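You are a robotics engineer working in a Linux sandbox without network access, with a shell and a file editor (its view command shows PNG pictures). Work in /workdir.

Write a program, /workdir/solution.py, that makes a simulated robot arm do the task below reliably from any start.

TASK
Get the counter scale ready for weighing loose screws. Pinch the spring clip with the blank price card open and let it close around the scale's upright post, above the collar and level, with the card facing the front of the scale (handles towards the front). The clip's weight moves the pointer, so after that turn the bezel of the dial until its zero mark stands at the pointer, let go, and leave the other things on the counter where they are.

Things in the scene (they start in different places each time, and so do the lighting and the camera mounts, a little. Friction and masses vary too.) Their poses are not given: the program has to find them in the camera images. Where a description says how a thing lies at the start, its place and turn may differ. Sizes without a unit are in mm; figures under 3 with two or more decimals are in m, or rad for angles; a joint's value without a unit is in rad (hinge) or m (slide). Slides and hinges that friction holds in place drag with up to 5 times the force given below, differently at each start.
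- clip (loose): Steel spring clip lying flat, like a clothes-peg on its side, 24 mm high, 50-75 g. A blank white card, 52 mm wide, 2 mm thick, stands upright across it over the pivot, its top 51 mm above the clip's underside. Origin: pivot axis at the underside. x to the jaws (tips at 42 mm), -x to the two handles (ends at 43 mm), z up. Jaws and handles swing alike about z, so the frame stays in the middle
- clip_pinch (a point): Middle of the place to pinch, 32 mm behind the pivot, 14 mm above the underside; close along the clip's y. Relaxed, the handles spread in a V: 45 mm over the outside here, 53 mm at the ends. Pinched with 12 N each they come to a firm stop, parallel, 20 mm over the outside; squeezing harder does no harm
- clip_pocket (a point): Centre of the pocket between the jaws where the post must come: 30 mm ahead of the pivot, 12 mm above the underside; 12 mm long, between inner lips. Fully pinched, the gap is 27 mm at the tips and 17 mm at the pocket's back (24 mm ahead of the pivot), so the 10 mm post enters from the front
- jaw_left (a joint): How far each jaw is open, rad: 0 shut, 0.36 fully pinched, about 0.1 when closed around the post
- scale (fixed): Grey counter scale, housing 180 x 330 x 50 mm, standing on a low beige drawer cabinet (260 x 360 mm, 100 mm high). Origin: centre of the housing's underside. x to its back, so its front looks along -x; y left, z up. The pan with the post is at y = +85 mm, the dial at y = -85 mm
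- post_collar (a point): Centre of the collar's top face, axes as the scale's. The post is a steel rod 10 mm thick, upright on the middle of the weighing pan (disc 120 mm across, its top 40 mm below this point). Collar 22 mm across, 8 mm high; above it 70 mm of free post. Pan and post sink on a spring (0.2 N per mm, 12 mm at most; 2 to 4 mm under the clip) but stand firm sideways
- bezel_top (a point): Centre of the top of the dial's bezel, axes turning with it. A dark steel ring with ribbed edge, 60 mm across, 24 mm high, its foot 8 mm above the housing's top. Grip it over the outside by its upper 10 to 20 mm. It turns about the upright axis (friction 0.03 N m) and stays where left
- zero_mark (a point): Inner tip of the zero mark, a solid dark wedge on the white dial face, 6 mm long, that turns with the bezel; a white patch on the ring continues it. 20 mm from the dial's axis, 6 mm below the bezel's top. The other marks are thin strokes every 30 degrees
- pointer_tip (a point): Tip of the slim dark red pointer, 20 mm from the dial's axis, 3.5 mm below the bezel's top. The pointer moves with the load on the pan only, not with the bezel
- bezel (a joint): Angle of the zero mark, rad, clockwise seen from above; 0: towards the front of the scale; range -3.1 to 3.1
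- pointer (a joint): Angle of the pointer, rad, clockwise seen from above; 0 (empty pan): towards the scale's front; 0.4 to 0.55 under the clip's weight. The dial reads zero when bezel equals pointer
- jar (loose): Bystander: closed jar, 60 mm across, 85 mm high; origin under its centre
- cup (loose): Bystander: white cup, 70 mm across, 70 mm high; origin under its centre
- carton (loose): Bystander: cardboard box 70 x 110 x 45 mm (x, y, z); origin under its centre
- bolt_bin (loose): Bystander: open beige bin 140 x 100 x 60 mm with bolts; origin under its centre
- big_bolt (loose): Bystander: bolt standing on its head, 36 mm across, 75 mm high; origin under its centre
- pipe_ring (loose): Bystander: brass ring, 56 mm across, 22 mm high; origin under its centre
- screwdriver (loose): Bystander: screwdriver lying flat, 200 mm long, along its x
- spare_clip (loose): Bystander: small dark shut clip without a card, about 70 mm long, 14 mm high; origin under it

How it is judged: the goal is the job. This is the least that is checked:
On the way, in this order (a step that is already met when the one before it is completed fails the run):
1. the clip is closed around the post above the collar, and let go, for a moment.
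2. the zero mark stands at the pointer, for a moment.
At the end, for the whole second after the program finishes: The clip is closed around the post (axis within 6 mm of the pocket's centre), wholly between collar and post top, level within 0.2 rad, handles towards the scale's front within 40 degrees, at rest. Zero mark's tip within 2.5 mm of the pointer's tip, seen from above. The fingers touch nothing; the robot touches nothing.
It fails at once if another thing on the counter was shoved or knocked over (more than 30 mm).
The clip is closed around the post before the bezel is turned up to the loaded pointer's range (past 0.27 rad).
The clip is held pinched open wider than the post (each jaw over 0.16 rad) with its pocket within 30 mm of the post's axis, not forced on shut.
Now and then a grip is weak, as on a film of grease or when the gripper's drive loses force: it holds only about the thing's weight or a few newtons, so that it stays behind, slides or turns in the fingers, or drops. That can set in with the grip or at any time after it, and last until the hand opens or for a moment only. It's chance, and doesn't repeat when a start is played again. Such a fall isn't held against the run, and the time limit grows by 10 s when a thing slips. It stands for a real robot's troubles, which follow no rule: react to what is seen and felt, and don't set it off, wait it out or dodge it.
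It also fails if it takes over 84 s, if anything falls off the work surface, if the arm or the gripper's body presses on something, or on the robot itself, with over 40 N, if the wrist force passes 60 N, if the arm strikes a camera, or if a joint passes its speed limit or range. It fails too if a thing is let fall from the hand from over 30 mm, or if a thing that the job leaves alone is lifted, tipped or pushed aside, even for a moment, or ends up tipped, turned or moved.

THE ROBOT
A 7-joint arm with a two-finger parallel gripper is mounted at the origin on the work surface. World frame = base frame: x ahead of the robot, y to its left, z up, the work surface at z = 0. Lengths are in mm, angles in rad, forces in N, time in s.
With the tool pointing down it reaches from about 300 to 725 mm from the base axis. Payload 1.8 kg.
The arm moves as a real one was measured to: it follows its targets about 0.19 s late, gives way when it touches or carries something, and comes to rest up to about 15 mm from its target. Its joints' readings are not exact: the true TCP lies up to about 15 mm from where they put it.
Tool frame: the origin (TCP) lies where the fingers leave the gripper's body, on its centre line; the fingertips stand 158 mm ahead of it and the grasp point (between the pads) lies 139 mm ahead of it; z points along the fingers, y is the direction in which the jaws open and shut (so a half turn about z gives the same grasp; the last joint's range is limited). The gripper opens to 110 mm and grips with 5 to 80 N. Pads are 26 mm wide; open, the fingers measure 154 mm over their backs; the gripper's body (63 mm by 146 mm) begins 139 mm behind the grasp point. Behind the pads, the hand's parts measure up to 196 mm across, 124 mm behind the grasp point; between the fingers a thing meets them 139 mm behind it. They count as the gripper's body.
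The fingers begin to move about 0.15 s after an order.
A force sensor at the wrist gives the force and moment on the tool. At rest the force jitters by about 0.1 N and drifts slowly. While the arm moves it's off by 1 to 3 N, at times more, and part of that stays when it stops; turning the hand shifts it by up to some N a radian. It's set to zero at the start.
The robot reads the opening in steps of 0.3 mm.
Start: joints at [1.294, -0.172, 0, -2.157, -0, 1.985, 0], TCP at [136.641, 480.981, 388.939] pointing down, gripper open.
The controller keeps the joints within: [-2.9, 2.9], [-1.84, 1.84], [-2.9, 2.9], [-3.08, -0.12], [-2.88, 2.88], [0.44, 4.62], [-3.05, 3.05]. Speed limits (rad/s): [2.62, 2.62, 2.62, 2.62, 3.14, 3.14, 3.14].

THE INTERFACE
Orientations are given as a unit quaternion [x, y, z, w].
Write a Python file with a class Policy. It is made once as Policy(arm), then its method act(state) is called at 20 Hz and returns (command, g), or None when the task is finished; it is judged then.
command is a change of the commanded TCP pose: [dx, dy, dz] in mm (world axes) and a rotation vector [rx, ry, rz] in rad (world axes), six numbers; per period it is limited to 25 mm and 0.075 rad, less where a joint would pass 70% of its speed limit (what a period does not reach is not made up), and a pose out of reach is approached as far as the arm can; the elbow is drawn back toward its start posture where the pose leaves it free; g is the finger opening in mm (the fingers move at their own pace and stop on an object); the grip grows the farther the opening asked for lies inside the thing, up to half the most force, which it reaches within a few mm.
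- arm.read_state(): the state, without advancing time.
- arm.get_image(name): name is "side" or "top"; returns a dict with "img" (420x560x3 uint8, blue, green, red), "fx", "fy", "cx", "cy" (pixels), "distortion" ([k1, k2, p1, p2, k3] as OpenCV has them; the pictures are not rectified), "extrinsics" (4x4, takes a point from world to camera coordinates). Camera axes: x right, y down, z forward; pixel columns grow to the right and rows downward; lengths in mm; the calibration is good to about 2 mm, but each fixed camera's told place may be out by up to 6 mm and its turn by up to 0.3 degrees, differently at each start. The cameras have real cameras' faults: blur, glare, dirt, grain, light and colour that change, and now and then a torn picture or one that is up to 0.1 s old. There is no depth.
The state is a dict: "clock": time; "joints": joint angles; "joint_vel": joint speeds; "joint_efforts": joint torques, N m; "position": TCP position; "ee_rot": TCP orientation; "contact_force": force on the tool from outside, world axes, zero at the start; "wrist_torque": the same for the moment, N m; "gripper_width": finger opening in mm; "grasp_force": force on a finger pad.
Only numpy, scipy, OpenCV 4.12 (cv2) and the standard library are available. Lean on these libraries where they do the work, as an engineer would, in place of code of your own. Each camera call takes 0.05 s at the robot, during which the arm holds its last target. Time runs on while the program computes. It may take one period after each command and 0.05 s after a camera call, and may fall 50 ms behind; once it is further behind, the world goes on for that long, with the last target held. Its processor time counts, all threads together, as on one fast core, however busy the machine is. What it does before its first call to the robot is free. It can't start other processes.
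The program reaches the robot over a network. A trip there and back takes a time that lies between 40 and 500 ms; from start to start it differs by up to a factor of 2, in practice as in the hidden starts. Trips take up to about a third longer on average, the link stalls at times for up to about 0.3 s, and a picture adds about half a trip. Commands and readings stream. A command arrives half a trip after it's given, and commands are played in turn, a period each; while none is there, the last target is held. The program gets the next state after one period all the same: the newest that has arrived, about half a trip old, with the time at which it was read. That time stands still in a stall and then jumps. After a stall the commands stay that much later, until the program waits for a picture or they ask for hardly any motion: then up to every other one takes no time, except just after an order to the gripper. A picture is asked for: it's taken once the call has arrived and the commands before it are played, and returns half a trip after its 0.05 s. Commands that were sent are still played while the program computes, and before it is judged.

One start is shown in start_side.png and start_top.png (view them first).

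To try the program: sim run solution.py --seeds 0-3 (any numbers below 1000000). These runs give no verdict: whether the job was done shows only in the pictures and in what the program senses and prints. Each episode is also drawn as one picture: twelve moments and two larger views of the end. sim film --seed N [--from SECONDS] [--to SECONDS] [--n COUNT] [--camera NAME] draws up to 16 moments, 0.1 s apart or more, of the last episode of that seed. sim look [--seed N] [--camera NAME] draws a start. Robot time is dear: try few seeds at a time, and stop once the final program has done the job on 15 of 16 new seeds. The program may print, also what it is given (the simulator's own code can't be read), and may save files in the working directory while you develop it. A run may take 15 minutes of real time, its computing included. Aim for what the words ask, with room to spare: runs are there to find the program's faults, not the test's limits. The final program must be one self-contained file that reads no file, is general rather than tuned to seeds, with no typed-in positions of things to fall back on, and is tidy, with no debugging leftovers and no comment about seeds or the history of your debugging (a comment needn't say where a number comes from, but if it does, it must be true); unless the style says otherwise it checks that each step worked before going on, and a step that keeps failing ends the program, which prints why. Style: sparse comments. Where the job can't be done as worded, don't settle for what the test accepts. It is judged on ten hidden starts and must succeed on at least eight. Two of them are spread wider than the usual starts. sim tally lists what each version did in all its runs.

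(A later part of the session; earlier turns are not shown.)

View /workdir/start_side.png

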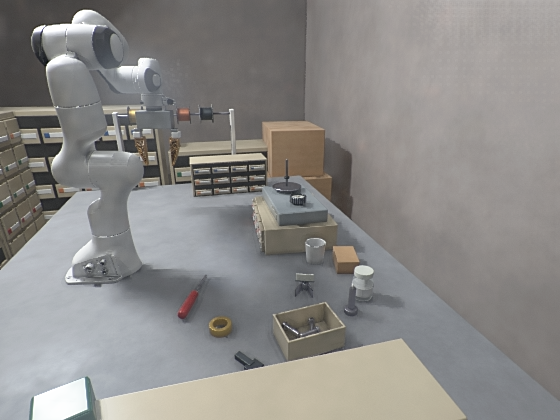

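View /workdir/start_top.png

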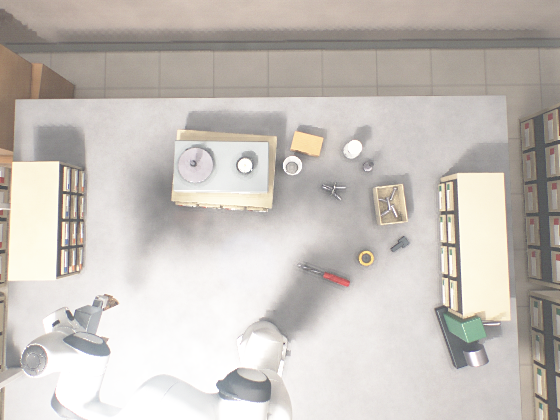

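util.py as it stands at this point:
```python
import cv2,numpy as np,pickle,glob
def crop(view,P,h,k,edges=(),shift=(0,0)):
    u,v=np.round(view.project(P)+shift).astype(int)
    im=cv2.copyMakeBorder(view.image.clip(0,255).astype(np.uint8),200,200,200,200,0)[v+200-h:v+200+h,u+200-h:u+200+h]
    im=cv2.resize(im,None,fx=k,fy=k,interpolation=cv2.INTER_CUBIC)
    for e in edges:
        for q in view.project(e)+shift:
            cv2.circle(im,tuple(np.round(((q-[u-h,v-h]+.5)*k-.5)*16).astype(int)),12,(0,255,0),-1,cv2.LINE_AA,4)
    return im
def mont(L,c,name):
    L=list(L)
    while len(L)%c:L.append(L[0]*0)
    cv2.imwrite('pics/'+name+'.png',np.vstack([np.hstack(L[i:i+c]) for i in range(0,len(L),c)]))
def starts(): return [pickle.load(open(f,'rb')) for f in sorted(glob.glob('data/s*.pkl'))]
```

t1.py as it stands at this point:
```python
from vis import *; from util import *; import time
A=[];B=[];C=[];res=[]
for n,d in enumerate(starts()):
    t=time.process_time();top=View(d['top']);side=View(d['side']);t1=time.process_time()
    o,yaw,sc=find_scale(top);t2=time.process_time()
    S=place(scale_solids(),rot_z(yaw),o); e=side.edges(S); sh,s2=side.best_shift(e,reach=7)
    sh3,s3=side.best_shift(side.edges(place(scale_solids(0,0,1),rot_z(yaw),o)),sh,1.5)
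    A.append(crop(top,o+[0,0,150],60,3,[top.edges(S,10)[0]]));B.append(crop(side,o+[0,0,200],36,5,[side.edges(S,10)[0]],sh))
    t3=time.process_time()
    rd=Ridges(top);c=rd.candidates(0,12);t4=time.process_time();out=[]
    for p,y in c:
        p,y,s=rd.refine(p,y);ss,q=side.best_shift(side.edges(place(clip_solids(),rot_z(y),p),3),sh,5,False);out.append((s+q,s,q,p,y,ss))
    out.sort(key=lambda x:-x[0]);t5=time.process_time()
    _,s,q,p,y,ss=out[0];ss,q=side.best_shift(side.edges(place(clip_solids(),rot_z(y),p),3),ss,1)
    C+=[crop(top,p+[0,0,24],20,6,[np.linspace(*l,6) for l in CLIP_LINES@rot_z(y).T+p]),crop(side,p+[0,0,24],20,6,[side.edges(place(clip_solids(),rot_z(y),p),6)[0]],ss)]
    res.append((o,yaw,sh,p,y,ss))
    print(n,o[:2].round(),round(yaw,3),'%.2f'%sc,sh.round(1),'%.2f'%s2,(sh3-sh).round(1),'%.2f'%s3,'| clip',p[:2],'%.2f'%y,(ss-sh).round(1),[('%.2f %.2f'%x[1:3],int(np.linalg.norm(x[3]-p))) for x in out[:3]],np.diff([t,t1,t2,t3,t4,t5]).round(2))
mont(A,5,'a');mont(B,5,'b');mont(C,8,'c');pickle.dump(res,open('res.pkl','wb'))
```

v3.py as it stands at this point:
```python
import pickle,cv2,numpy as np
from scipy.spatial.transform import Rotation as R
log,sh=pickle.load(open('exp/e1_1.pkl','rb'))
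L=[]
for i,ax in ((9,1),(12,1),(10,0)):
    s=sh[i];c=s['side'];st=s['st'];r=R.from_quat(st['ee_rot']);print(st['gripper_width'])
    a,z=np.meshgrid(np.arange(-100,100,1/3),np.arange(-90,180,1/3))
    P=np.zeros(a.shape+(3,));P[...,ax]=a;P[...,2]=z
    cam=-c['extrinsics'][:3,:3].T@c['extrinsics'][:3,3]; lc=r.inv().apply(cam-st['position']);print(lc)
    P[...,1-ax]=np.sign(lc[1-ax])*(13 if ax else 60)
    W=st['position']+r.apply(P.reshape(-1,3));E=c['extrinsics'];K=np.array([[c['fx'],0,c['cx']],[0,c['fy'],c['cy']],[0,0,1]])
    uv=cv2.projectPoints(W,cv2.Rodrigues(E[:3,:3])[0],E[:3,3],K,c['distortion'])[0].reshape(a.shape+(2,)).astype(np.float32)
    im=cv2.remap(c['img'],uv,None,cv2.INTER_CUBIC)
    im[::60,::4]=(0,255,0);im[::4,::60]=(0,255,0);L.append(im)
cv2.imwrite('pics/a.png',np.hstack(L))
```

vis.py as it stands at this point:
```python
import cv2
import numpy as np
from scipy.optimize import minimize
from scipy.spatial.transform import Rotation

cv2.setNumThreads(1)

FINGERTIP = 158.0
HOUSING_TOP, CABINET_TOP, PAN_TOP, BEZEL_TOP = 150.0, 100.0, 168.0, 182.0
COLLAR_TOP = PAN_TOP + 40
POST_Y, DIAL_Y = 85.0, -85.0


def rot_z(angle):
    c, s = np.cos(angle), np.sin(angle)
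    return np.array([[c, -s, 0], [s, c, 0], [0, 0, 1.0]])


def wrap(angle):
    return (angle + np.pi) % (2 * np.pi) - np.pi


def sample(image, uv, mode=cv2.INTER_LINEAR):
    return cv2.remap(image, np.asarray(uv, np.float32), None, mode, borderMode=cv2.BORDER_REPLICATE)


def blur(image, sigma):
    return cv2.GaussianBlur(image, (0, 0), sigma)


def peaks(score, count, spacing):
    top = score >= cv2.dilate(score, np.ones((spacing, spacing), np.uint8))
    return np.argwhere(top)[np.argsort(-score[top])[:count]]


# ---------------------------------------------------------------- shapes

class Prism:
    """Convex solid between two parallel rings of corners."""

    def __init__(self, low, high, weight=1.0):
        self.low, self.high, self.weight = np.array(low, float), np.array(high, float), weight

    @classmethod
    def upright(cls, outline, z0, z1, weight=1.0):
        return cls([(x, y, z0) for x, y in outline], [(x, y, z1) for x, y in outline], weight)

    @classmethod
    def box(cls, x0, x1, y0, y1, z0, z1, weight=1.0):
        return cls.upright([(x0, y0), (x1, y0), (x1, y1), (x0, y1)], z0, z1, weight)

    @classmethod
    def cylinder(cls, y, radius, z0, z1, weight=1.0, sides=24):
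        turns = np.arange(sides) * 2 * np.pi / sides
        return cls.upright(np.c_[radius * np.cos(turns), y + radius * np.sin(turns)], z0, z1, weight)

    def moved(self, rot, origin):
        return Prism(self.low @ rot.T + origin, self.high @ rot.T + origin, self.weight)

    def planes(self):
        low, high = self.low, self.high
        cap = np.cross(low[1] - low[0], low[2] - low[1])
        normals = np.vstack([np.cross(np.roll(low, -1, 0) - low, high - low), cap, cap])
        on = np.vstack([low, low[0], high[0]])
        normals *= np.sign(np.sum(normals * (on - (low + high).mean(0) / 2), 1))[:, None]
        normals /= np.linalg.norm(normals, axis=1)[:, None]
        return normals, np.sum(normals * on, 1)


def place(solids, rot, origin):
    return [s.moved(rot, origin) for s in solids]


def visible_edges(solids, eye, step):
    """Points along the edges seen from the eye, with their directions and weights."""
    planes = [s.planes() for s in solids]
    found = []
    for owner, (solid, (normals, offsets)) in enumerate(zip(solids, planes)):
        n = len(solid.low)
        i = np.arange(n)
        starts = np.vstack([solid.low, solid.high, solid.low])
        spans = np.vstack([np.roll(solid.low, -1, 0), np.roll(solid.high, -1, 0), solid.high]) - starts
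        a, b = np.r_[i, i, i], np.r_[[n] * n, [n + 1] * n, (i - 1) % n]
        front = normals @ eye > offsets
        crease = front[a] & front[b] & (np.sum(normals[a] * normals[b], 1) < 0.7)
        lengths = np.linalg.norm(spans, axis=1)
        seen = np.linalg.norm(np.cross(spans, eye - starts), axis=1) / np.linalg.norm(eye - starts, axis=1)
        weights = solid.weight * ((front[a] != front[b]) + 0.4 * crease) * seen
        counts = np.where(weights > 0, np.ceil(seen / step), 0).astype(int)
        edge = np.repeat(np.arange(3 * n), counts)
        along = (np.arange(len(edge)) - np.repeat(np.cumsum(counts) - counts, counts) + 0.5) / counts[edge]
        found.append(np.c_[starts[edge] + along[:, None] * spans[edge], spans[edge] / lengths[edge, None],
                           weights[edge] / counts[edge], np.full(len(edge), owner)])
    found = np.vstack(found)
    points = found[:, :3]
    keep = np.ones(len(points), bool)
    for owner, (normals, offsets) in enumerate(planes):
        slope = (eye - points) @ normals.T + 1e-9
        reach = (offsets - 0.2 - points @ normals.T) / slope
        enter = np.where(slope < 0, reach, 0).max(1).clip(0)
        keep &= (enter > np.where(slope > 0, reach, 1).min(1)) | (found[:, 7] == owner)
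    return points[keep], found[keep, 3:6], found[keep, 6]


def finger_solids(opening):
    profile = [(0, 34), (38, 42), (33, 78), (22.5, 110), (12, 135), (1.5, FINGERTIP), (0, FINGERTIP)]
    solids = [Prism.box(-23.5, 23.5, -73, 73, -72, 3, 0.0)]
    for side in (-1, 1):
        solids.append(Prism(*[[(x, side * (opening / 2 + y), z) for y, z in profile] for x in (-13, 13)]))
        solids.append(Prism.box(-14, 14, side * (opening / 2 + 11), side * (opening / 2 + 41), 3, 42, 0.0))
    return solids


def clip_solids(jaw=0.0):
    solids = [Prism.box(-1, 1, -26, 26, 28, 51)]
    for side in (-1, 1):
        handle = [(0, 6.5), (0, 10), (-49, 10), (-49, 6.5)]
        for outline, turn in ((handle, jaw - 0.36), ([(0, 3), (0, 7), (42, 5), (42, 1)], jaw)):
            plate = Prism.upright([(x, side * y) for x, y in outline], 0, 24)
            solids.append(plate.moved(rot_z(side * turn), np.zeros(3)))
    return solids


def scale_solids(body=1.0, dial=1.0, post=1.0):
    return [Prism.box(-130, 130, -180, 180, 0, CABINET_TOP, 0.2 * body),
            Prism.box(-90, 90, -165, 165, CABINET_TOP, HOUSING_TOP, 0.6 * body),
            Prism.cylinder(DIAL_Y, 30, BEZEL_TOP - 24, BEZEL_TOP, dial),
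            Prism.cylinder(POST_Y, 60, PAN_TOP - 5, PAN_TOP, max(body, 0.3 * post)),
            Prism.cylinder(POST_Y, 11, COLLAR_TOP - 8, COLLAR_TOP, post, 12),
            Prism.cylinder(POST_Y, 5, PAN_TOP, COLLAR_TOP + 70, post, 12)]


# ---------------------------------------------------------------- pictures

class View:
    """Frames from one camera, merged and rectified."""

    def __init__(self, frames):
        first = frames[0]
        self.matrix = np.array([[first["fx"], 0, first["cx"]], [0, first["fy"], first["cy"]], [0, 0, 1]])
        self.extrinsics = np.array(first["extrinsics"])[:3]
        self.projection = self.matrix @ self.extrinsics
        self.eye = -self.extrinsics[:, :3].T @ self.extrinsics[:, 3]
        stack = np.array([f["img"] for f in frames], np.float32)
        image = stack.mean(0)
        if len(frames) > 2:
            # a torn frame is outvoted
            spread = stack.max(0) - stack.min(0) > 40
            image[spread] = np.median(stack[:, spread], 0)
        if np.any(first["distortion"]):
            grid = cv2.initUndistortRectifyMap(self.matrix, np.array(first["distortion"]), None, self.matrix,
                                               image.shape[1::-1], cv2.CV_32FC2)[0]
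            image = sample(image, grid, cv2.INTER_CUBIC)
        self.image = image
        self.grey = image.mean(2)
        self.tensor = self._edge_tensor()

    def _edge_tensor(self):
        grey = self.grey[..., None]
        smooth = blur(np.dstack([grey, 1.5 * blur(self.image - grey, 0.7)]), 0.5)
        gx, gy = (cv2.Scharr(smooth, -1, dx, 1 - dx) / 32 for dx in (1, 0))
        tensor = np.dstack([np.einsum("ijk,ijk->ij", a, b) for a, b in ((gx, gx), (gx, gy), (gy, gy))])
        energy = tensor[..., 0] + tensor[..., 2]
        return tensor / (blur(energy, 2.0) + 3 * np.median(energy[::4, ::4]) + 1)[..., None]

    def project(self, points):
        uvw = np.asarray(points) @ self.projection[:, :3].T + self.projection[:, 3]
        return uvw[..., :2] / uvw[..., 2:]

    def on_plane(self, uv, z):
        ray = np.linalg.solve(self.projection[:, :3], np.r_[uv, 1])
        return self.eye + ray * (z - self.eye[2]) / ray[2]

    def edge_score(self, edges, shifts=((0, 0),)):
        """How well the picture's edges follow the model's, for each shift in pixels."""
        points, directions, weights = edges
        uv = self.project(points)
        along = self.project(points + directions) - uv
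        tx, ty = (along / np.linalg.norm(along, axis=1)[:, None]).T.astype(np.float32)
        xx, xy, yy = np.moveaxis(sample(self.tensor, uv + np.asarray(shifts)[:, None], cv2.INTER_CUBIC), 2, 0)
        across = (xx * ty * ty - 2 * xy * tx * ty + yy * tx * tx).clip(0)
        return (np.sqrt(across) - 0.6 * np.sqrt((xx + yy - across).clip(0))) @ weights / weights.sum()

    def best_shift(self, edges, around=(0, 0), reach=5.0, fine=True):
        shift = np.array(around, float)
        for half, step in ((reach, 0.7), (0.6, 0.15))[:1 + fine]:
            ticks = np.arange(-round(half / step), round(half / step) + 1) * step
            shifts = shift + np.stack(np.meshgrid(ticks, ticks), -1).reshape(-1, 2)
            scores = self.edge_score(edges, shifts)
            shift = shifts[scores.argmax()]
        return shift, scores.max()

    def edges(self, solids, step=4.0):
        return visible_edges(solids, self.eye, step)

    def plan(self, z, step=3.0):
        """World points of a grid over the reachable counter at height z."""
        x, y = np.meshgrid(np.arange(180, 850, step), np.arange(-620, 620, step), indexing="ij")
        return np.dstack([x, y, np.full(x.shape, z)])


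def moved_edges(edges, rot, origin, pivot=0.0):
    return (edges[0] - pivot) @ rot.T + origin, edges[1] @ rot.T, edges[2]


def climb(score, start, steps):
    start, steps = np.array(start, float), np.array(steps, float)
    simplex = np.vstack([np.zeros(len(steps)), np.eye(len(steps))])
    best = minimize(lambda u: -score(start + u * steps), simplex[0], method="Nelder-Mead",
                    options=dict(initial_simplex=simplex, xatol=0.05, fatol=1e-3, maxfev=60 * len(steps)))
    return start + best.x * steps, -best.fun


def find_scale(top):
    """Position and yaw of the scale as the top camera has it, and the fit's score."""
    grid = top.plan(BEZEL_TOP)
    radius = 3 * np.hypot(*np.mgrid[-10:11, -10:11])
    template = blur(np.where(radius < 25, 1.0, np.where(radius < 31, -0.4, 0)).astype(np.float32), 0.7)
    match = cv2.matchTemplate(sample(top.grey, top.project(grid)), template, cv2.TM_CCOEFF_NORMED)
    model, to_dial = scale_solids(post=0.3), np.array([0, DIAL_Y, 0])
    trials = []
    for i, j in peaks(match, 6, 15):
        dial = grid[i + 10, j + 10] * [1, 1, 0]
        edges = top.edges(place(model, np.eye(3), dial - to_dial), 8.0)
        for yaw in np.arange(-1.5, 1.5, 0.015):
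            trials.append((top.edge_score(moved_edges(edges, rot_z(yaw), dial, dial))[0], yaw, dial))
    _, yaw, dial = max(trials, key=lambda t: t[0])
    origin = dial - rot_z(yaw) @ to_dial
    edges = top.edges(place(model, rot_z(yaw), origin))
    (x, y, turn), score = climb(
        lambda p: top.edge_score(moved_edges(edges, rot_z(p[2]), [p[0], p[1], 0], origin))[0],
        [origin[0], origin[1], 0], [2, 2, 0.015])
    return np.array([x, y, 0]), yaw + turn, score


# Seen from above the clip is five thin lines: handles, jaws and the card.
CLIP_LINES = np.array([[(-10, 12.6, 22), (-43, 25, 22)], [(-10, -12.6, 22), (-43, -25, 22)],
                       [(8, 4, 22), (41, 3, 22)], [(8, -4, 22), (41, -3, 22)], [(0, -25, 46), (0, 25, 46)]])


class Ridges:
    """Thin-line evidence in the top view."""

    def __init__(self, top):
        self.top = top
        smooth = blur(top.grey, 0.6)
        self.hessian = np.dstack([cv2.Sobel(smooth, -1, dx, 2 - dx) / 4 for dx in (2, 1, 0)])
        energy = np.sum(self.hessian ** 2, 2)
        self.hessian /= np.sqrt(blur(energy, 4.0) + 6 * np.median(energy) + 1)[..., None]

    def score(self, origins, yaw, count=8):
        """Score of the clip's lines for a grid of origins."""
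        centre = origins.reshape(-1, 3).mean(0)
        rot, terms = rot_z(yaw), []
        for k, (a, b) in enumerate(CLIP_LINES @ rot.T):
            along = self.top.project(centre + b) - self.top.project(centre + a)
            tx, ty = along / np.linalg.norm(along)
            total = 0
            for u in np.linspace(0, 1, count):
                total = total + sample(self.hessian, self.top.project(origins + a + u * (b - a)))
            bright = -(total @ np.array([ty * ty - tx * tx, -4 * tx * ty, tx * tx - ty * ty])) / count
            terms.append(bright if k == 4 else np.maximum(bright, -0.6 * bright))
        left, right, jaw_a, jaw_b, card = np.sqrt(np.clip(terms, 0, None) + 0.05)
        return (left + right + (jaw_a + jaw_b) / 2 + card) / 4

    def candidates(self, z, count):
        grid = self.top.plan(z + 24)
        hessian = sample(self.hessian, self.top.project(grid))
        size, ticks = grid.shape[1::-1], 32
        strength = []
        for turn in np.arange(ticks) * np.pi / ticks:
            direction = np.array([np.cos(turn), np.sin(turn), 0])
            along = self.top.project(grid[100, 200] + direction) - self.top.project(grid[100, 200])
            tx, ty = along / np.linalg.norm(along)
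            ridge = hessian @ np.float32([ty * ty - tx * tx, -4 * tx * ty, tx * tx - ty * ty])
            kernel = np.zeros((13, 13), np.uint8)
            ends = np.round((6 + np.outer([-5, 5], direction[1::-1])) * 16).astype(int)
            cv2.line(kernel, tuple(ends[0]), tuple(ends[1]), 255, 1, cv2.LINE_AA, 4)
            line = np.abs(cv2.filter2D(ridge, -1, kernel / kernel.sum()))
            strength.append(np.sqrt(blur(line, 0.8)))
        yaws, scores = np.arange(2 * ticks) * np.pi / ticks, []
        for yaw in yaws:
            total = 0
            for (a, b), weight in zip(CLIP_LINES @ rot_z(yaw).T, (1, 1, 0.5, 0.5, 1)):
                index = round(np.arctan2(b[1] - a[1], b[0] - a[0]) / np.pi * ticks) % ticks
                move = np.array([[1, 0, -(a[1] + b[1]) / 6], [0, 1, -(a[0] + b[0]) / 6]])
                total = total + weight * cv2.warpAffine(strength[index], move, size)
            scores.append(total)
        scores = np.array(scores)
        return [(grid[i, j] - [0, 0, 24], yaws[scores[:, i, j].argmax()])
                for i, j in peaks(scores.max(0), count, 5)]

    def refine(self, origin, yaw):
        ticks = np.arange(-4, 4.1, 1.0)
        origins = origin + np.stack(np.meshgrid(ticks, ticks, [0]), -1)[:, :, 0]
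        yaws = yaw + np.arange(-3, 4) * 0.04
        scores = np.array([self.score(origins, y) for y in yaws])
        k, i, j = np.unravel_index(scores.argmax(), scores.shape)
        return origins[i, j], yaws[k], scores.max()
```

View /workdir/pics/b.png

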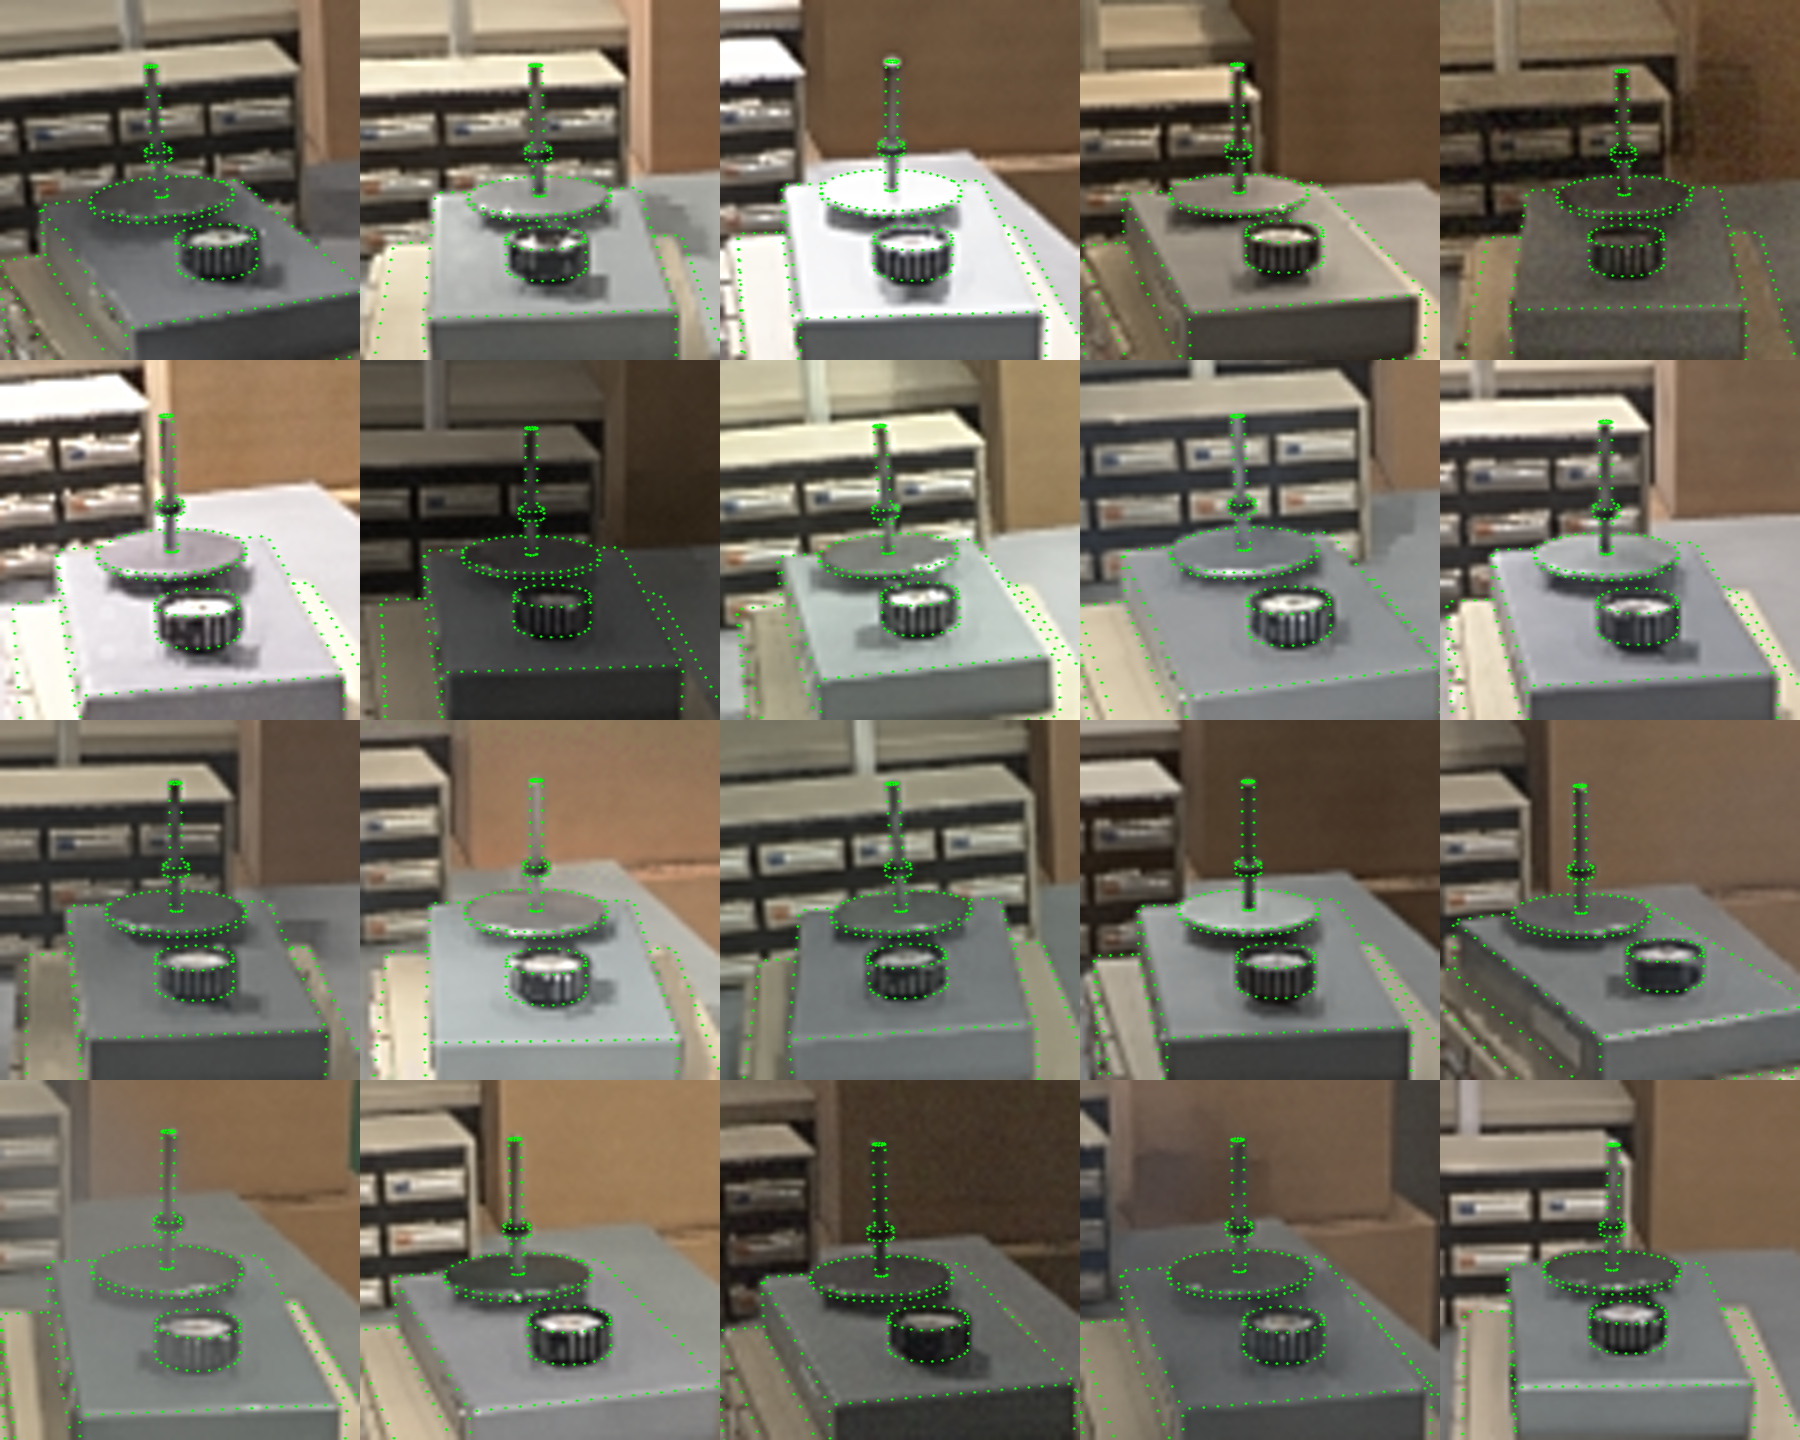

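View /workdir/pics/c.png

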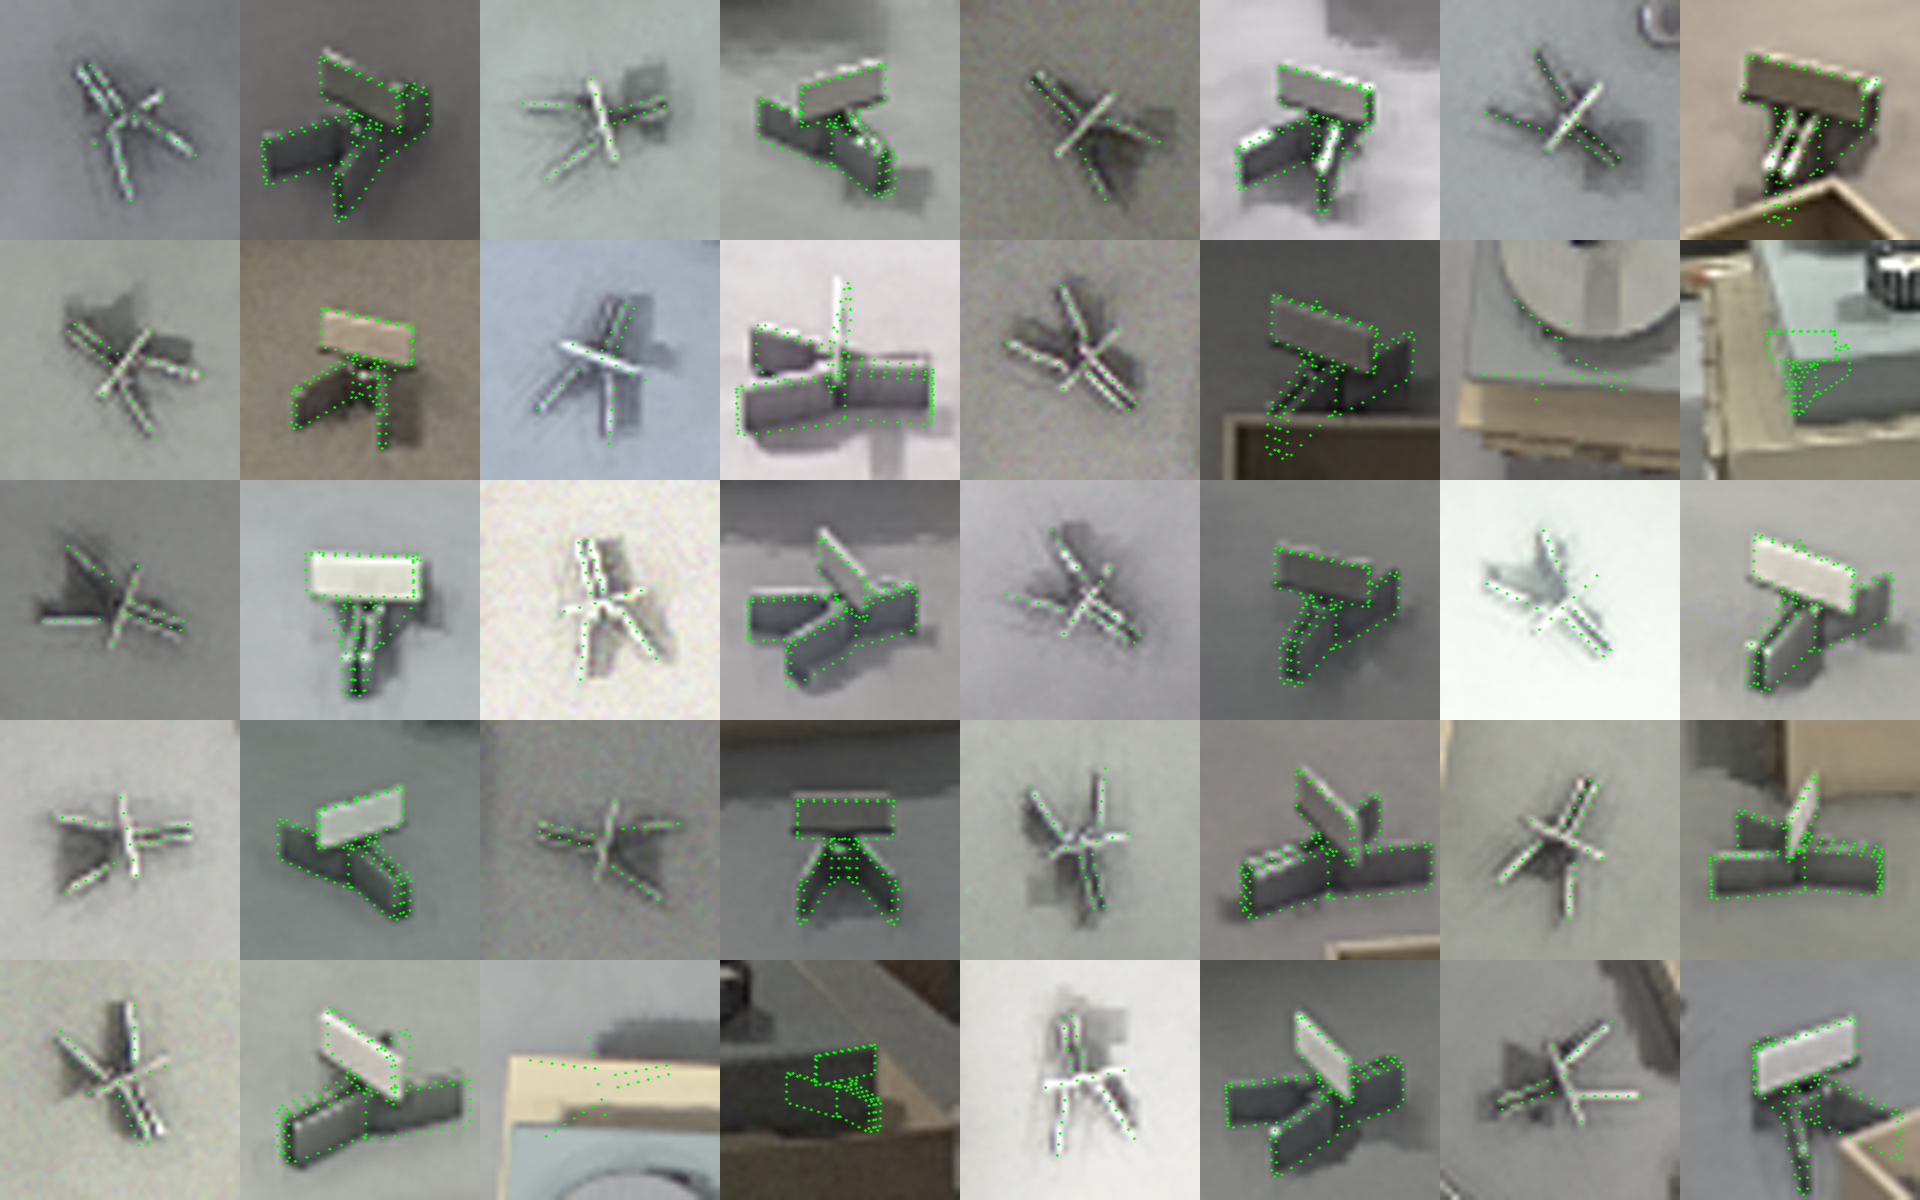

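```bash
cd /workdir; cat > t2.py <<'E'
from vis import *; from util import *
res=pickle.load(open('res.pkl','rb'));D=starts()
ok=[i for i in range(20) if i not in (7,17,3,6)]
V={i:View(D[i]['side']) for i in ok};T={i:View(D[i]['top']) for i in ok}
def model(g):
    cz,hl,ho,ht,jl,j0,j1,jt,top,cw,H=g
    S=[Prism.box(-1,1,-cw,cw,cz,top)]
    for s in (-1,1):
        for o,t in (([(0,ho-ht),(0,ho),(-hl,ho),(-hl,ho-ht)],-.36),([(0,j0-jt),(0,j0),(jl,j1),(jl,j1-jt)],0)):
            S.append(Prism.upright([(x,s*y) for x,y in o],0,H).moved(rot_z(s*t),np.zeros(3)))
    return S
g=np.array([28,49,10,3.5,42,7,5,4,51,26,24.]);P={i:np.r_[res[i][5],res[i][4]] for i in ok}
def sc(i,g,p): return V[i].edge_score(V[i].edges(place(model(g),rot_z(p[2]),res[i][3]),2),[p[:2]])[0]
for it in range(3):
    for i in ok: P[i],_=climb(lambda p:sc(i,g,p),P[i],[.5,.5,.04])
    for k in range(len(g)):
        ds=np.arange(-3,3.1,.75);s=[np.mean([sc(i,g+np.eye(len(g))[k]*d,P[i]) for i in ok]) if (g[k]+d>1.5) else 0 for d in ds];g[k]+=ds[np.argmax(s)]
    print(g,max(s))
print([round(P[i][2]-res[i][4],2) for i in ok])
a,b=np.meshgrid(np.arange(-60,60,.2),np.arange(-40,40,.2));acc=0
for i in ok:
    W=np.dstack([a,b,a*0+24])@rot_z(P[i][2]).T+res[i][3];im=sample(T[i].grey,T[i].project(W),cv2.INTER_CUBIC);acc=acc+(im-im.mean())/im.std()
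im=cv2.cvtColor(cv2.normalize(acc,None,0,255,cv2.NORM_MINMAX).astype(np.uint8),cv2.COLOR_GRAY2BGR);im[::50,::5]=im[::5,::50]=(0,255,0);cv2.imwrite('pics/a.png',im)
E
python3 t2.py
```

View /workdir/pics/a.png

```text
[28.75 48.25  9.25  3.5  42.    9.25  4.25  7.   51.   26.   22.5 ] 0.8682511496900959
[28.75 48.25  9.25  2.75 42.    9.25  4.25  8.5  51.   26.   21.75] 0.8950360591350559
[28.75 48.25  9.25  2.75 42.    9.25  4.25  8.5  51.   26.   21.75] 0.9039808117322745
[np.float64(-0.02), np.float64(-0.04), np.float64(-0.03), np.float64(-0.02), np.float64(0.14), np.float64(0.01), np.float64(-0.03), np.float64(0.03), np.float64(0.03), np.float64(0.02), np.float64(0.04), np.float64(0.04), np.float64(0.0), np.float64(0.14), np.float64(0.02), np.float64(0.02)]
```

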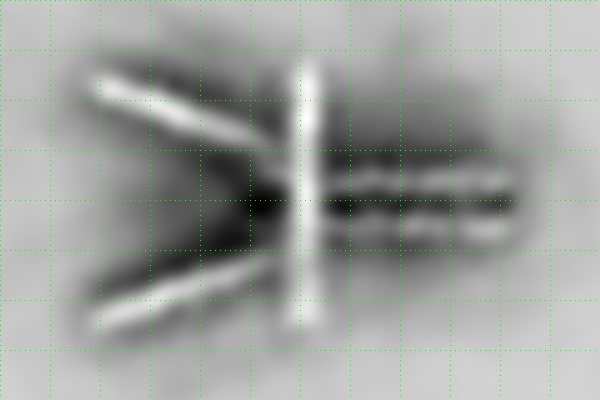

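```bash
cd /workdir; python3 - <<'E'
s=open('vis.py').read()
s=s[:s.index('# Seen from above the clip')]
s=s.replace("Prism.box(-1, 1, -26, 26, 28, 51)","Prism.box(-1, 1, -26, 26, 28.5, 51)").replace("[(0, 6.5), (0, 10), (-49, 10), (-49, 6.5)]","[(0, 6.5), (0, 9.7), (-48.5, 9.7), (-48.5, 6.5)]").replace("[(0, 3), (0, 7), (42, 5), (42, 1)]","[(0, 2), (0, 7), (42, 5.5), (42, 1)]").replace("outline], 0, 24)","outline], 0, 23)")
s+='''def clip_pattern(x, y, card_offset, jaw=0.0):
    """The clip from above, in its own frame: bright edges in a halo of shade."""
    def stroke(a, b, width, move=(0, 0)):
        px, py, (dx, dy) = x - a[0] - move[0], y - a[1] - move[1], np.subtract(b, a)
        u = ((px * dx + py * dy) / (dx * dx + dy * dy)).clip(0, 1)
        return np.exp(-((px - u * dx) ** 2 + (py - u * dy) ** 2) / (2 * width ** 2))

    light, shade = 1.2 * stroke((0, -25), (0, 25), 1.9, card_offset), 0
    for side in (-1, 1):
        for ends, turn, gain in (([(-14, 8, 0), (-46, 8, 0)], jaw - 0.36, 1.0), ([(8, 4.5, 0), (40, 4.5, 0)], jaw, 0.7)):
            a, b = ((np.array(ends) * [1, side, 1]) @ rot_z(side * turn).T)[:, :2]
            light = light + gain * stroke(a, b, 1.9)
            shade = np.maximum(shade, stroke(a, b, 7.0))
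    return (light - 0.6 * shade - 0.3 * stroke((-15, 0), (10, 0), 9.0)).astype(np.float32)


def clip_match(top, origin, yaw, jaw=0.0):
    """Correlation of the top view with the clip's pattern at a pose."""
    x, y = np.mgrid[-54:54:2.0, -36:37:2.0]
    rot, level = rot_z(yaw), origin + [0, 0, 24]
    seen = sample(top.detail, top.project(np.dstack([x, y, 0 * x]) @ rot.T + level), cv2.INTER_CUBIC)
    card = rot.T @ (top.on_plane(top.project(origin + [0, 0, 46]), level[2]) - level)
    return cv2.matchTemplate(seen, clip_pattern(x, y, card, jaw), cv2.TM_CCOEFF_NORMED)[0, 0]


def clip_candidates(top, z, count):
    grid = top.plan(z + 24)
    seen = sample(top.detail, top.project(grid))
    x, y = 3.0 * np.mgrid[-18:19, -18:19]
    yaws = np.arange(60) * 2 * np.pi / 60
    scores = np.array([cv2.matchTemplate(seen, clip_pattern(c * x + s * y, c * y - s * x, (0, 0)), cv2.TM_CCOEFF_NORMED)
                       for c, s in zip(np.cos(yaws), np.sin(yaws))])
    return [(grid[i + 18, j + 18] - [0, 0, 24], yaws[scores[:, i, j].argmax()], scores[:, i, j].max())
            for i, j in peaks(scores.max(0), count, 5)]
'''
s=s.replace("        self.tensor = self._edge_tensor()\n","""        detail = blur(self.grey, 0.5) - blur(self.grey, 3.0)
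        self.detail = detail / np.sqrt(blur(detail ** 2, 5.0) + 8 * np.median(detail ** 2) + 1)
        self.tensor = self._edge_tensor()
""")
open('vis.py','w').write(s)
E
cat > t1.py <<'E'
from vis import *; from util import *; import time
C=[];res=pickle.load(open('res.pkl','rb'))
for n,d in enumerate(starts()):
    top=View(d['top']);side=View(d['side']);sh=res[n][2]
    t3=time.process_time()
    c=clip_candidates(top,0,8);t4=time.process_time();out=[]
    for k,(p,y,s) in enumerate(c):
        ss,q=side.best_shift(side.edges(place(clip_solids(),rot_z(y),p),3),sh,5,False);out.append((s+q,s,q,p,y,ss,k))
    out.sort(key=lambda x:-x[0]);
    _,s,q,p,y,ss,k=out[0]
    u,s=climb(lambda u:clip_match(top,np.r_[u[:2],0],u[2]),np.r_[p[:2],y],[1.5,1.5,.05]);p=np.r_[u[:2],0];y=u[2]
    u,q=climb(lambda u:side.edge_score(side.edges(place(clip_solids(),rot_z(u[2]),p),3),[u[:2]])[0],np.r_[ss,y],[.7,.7,.05]);ss=u[:2]
    t5=time.process_time()
    C+=[crop(top,p+[0,0,24],20,6,[top.edges(place(clip_solids(),rot_z(y),p),9)[0]]),crop(side,p+[0,0,24],20,6,[side.edges(place(clip_solids(),rot_z(y),p),6)[0]],ss)]
    print(n,k,p[:2].round(1),'%.2f %.2f'%(y,u[2]-y),'%.2f %.2f'%(s,q),(ss-sh).round(1),[('%.2f %.2f'%x[1:3],int(np.linalg.norm(x[3]-p))) for x in out[:3]],np.diff([t3,t4,t5]).round(2))
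mont(C,8,'c')
E
python3 t1.py
cat > t3.py <<'E'
from vis import *; from util import *; import sys
DH=[(0,333,0),(0,0,-1),(0,316,1),(82.5,0,1),(-82.5,384,-1),(0,0,1),(88,0,1)]
def fk(q):
    R=np.eye(3);p=np.zeros(3);ax=[];o=[]
    for (a,d,s),t in zip(DH,q):
        p=p+R[:,0]*a
        if s: R=R@np.array([[1,0,0],[0,0,-s],[0,s,0]])
        p=p+R[:,2]*d;R=R@rot_z(t);ax.append(R[:,2]);o.append(p)
    return R,p,np.array(ax),np.array(o)
if __name__=='__main__':
  for f in ('exp/e1_0.pkl','exp/e1_1.pkl'):
    log,sh=pickle.load(open(f,'rb'));L=[];H=[];Z=[];N=[]
    for i,s in enumerate(sh):
        st=s['st'];r=Rotation.from_quat(st['ee_rot']).as_matrix();R,p,ax,o=fk(st['joints'])
        if i==0: print((R.T@(st['position']-p)).round(2),(R.T@r).round(3))
        if np.abs(st['joint_vel']).max()>.05: print('moving',i,np.abs(st['joint_vel']).max())
        for k,n in enumerate(('top','side')):
            if n=='top' and r[2,2]<-.95: continue
            v=View([s[n]]);e=v.edges(place(finger_solids(st['gripper_width']),r,st['position']))
            d,q=v.best_shift(e,reach=6);X=st['position']+r@[0,0,110]
            L.append(crop(v,X,30,5,[e[0]],d))
            P=np.array([v.project(X+a)-v.project(X) for a in np.eye(3)]).T
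            h=np.zeros((2,19));h[:,:7]=P@np.cross(ax,X-o).T;h[:,7+6*k:10+6*k]=P;h[:,10+6*k:13+6*k]=P@np.cross(np.eye(3),X-v.eye).T
            H.append(h);Z.append(d);N.append((i,n,round(q,2)))
    H=np.vstack(H);Z=np.ravel(Z);S=np.diag(np.r_[[.006]*7,([3.5]*3+[.003]*3)*2]**2)
    x=S@H.T@np.linalg.solve(H@S@H.T+.09*np.eye(len(Z)),Z);print(x.round(4))
    for n,z,e in zip(N,Z.reshape(-1,2),(Z-H@x).reshape(-1,2)):print(n,z.round(2),e.round(2))
    mont(L,6,f[-5])
E
python3 t3.py
```

View /workdir/pics/1.png

```text
0 0 [ 433.  -211.3] 0.58 -0.01 0.59 0.82 [0.4 1.5] [('0.50 0.74', 1), ('0.36 0.34', 399), ('0.37 0.31', 303)] [0.35 0.49]
1 0 [ 555.8 -164.2] 4.98 -0.00 0.67 0.81 [-0.3  1.1] [('0.59 0.77', 2), ('0.40 0.40', 403), ('0.39 0.37', 307)] [0.15 0.38]
2 0 [ 427.1 -145.9] 0.84 -0.01 0.70 0.80 [0.1 0.9] [('0.64 0.77', 1), ('0.41 0.41', 165), ('0.39 0.36', 466)] [0.21 0.28]
3 0 [ 594.5 -374.2] 4.02 0.00 0.61 0.64 [-1.2 -1.1] [('0.57 0.58', 2), ('0.39 0.35', 388), ('0.36 0.33', 918)] [0.17 0.31]
4 0 [ 588.1 -158.5] 0.93 -0.02 0.63 0.79 [ 0.9 -0.2] [('0.59 0.76', 0), ('0.36 0.42', 334), ('0.37 0.35', 404)] [0.13 0.31]
5 0 [ 503.1 -318.9] 5.91 0.01 0.68 0.91 [1.1 0.7] [('0.60 0.84', 1), ('0.38 0.42', 242), ('0.37 0.37', 194)] [0.13 0.3 ]
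6 0 [ 508.7 -327. ] 3.95 0.03 0.60 0.60 [-0.9 -2. ] [('0.50 0.56', 2), ('0.36 0.39', 126), ('0.37 0.37', 303)] [0.13 0.31]
7 0 [ 551.4 -331.5] 2.98 0.00 0.53 0.80 [-1.1 -0.1] [('0.43 0.75', 3), ('0.38 0.41', 738), ('0.41 0.37', 237)] [0.14 0.35]
8 0 [ 445.9 -248.3] 4.38 -0.00 0.66 0.84 [-1.  -0.7] [('0.56 0.80', 2), ('0.37 0.47', 297), ('0.40 0.34', 278)] [0.14 0.29]
9 0 [ 506.2 -157.3] 0.23 -0.01 0.47 0.82 [-0.9  1.6] [('0.45 0.81', 1), ('0.38 0.71', 10), ('0.37 0.42', 282)] [0.23 0.41]
10 0 [ 462.7 -161.1] 4.13 0.05 0.52 0.79 [-0.1  0.1] [('0.46 0.74', 0), ('0.38 0.50', 238), ('0.35 0.33', 270)] [0.26 0.58]
11 0 [ 554.9 -321.2] 3.91 0.02 0.54 0.87 [ 1.1 -0.8] [('0.47 0.83', 1), ('0.36 0.40', 186), ('0.36 0.35', 237)] [0.27 0.42]
12 0 [ 610.  -161.5] 4.90 0.02 0.66 0.99 [ 0.6 -0.7] [('0.57 0.93', 3), ('0.38 0.42', 342), ('0.39 0.37', 230)] [0.14 0.4 ]
13 0 [ 583.8 -143.3] 1.34 0.01 0.68 0.77 [-0.8  1.5] [('0.60 0.74', 1), ('0.36 0.39', 295), ('0.38 0.36', 307)] [0.22 0.31]
14 0 [ 465.3 -294.4] 3.40 -0.00 0.52 0.80 [-0.   0.9] [('0.50 0.75', 1), ('0.46 0.78', 10), ('0.40 0.37', 700)] [0.13 0.3 ]
15 0 [ 445.9 -140.5] 5.84 -0.02 0.71 0.88 [0.3 0.1] [('0.64 0.86', 1), ('0.40 0.50', 747), ('0.37 0.36', 195)] [0.14 0.28]
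16 0 [ 509.7 -332.3] 3.59 0.01 0.52 0.96 [ 1.6 -1.1] [('0.45 0.89', 0), ('0.37 0.39', 349), ('0.38 0.34', 242)] [0.13 0.26]
17 0 [ 545.6 -392.8] 1.44 0.01 0.67 0.81 [1.1 1. ] [('0.60 0.76', 5), ('0.37 0.36', 286), ('0.38 0.34', 97)] [0.13 0.34]
18 0 [ 488.5 -232.1] 0.23 0.02 0.64 0.91 [0.4 0.2] [('0.62 0.87', 1), ('0.45 0.47', 768), ('0.38 0.41', 765)] [0.13 0.25]
19 0 [ 397.4 -288.2] 1.95 -0.00 0.59 0.75 [-0.6 -0.1] [('0.41 0.65', 2), ('0.40 0.36', 842), ('0.39 0.30', 675)] [0.13 0.31]
[  0.   -0.  190.5] [[ 1. -0. -0.]
 [ 0.  1. -0.]
 [ 0.  0.  1.]]
[ 6.8000e-03  9.3000e-03  2.5000e-03 -6.4000e-03 -5.2000e-03 -1.1000e-03
  0.0000e+00  2.8347e+00 -1.4500e-01 -5.8696e+00  7.0000e-04 -2.4000e-03
 -1.2000e-03  3.3640e-01 -1.0735e+00  1.5511e+00  1.2000e-03 -2.6000e-03
  2.8000e-03]
(0, 'side', np.float64(0.82)) [-1.55  1.7 ] [0.19 0.39]
(1, 'side', np.float64(0.9)) [-1.8  1.3] [-0.15  0.22]
(2, 'side', np.float64(0.78)) [-1.8   0.55] [ 0.   -0.52]
(3, 'side', np.float64(0.65)) [-2.25  2.4 ] [-0.45  1.32]
(4, 'top', np.float64(1.1)) [ 0.7 -1. ] [ 0.27 -0.23]
(4, 'side', np.float64(0.88)) [-2.4  -0.45] [-0.69 -1.67]
(5, 'top', np.float64(1.1)) [ 0.55 -0.7 ] [0.12 0.07]
(5, 'side', np.float64(0.83)) [-1.    1.25] [0.71 0.03]
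(6, 'side', np.float64(1.02)) [-1.25  0.4 ] [ 0.59 -0.47]
(7, 'top', np.float64(1.23)) [-2.95 -0.85] [-0.42  0.12]
(7, 'side', np.float64(0.9)) [-1.95  0.55] [-0.33 -0.1 ]
(8, 'side', np.float64(1.0)) [-1.8   1.65] [0.05 0.74]
[ -0.   -0.  190.5] [[ 1.  0.  0.]
 [-0.  1. -0.]
 [-0.  0.  1.]]
[ 1.0200e-02 -7.0000e-04 -0.0000e+00 -6.6000e-03  4.0000e-04 -3.9000e-03
 -0.0000e+00 -2.3710e-01 -1.7037e+00 -3.5751e+00 -2.2000e-03  2.0000e-04
 -2.4000e-03 -8.4110e-01 -2.5717e+00  1.1870e+00  8.0000e-04  1.2000e-03
  6.7000e-03]
(0, 'side', np.float64(0.86)) [-3.35  1.25] [0.94 0.56]
(1, 'top', np.float64(0.88)) [2.1 1.1] [ 0.38 -0.27]
(1, 'side', np.float64(0.95)) [-5.85 -1.5 ] [-2.17 -2.33]
(2, 'side', np.float64(0.95)) [-3.8   0.55] [0.21 0.07]
(3, 'side', np.float64(0.69)) [-3.8   0.15] [ 0.09 -0.3 ]
(4, 'top', np.float64(1.11)) [-0.3   1.15] [-0.14  0.38]
(4, 'side', np.float64(0.72)) [-3.2   1.85] [0.09 0.98]
(5, 'top', np.float64(1.06)) [-1.1   0.15] [ 0.11 -0.03]
(5, 'side', np.float64(0.98)) [-3.1  -0.15] [-0.3  -0.01]
(6, 'side', np.float64(1.17)) [-3.35 -0.85] [ 0.12 -0.74]
(7, 'side', np.float64(0.89)) [-3.5   0.55] [-0.07  0.49]
(8, 'side', np.float64(0.87)) [-3.35  0.85] [0.06 0.79]
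(9, 'side', np.float64(0.98)) [-1.8   0.55] [0.18 0.53]
(10, 'side', np.float64(1.13)) [-1.95 -1.  ] [ 0.03 -1.02]
(11, 'side', np.float64(1.04)) [-1.7  -0.85] [ 0.29 -0.87]
(12, 'side', np.float64(1.08)) [-2.1  0.7] [-0.11  0.68]
(13, 'top', np.float64(1.07)) [-0.7  0.7] [-0.25  0.04]
(13, 'side', np.float64(0.83)) [-3.2   0.85] [-0.05  0.48]
(14, 'top', np.float64(0.96)) [0.3 1.4] [-0.07 -0.1 ]
(14, 'side', np.float64(0.97)) [-3.2   1.55] [0.47 0.7 ]
```

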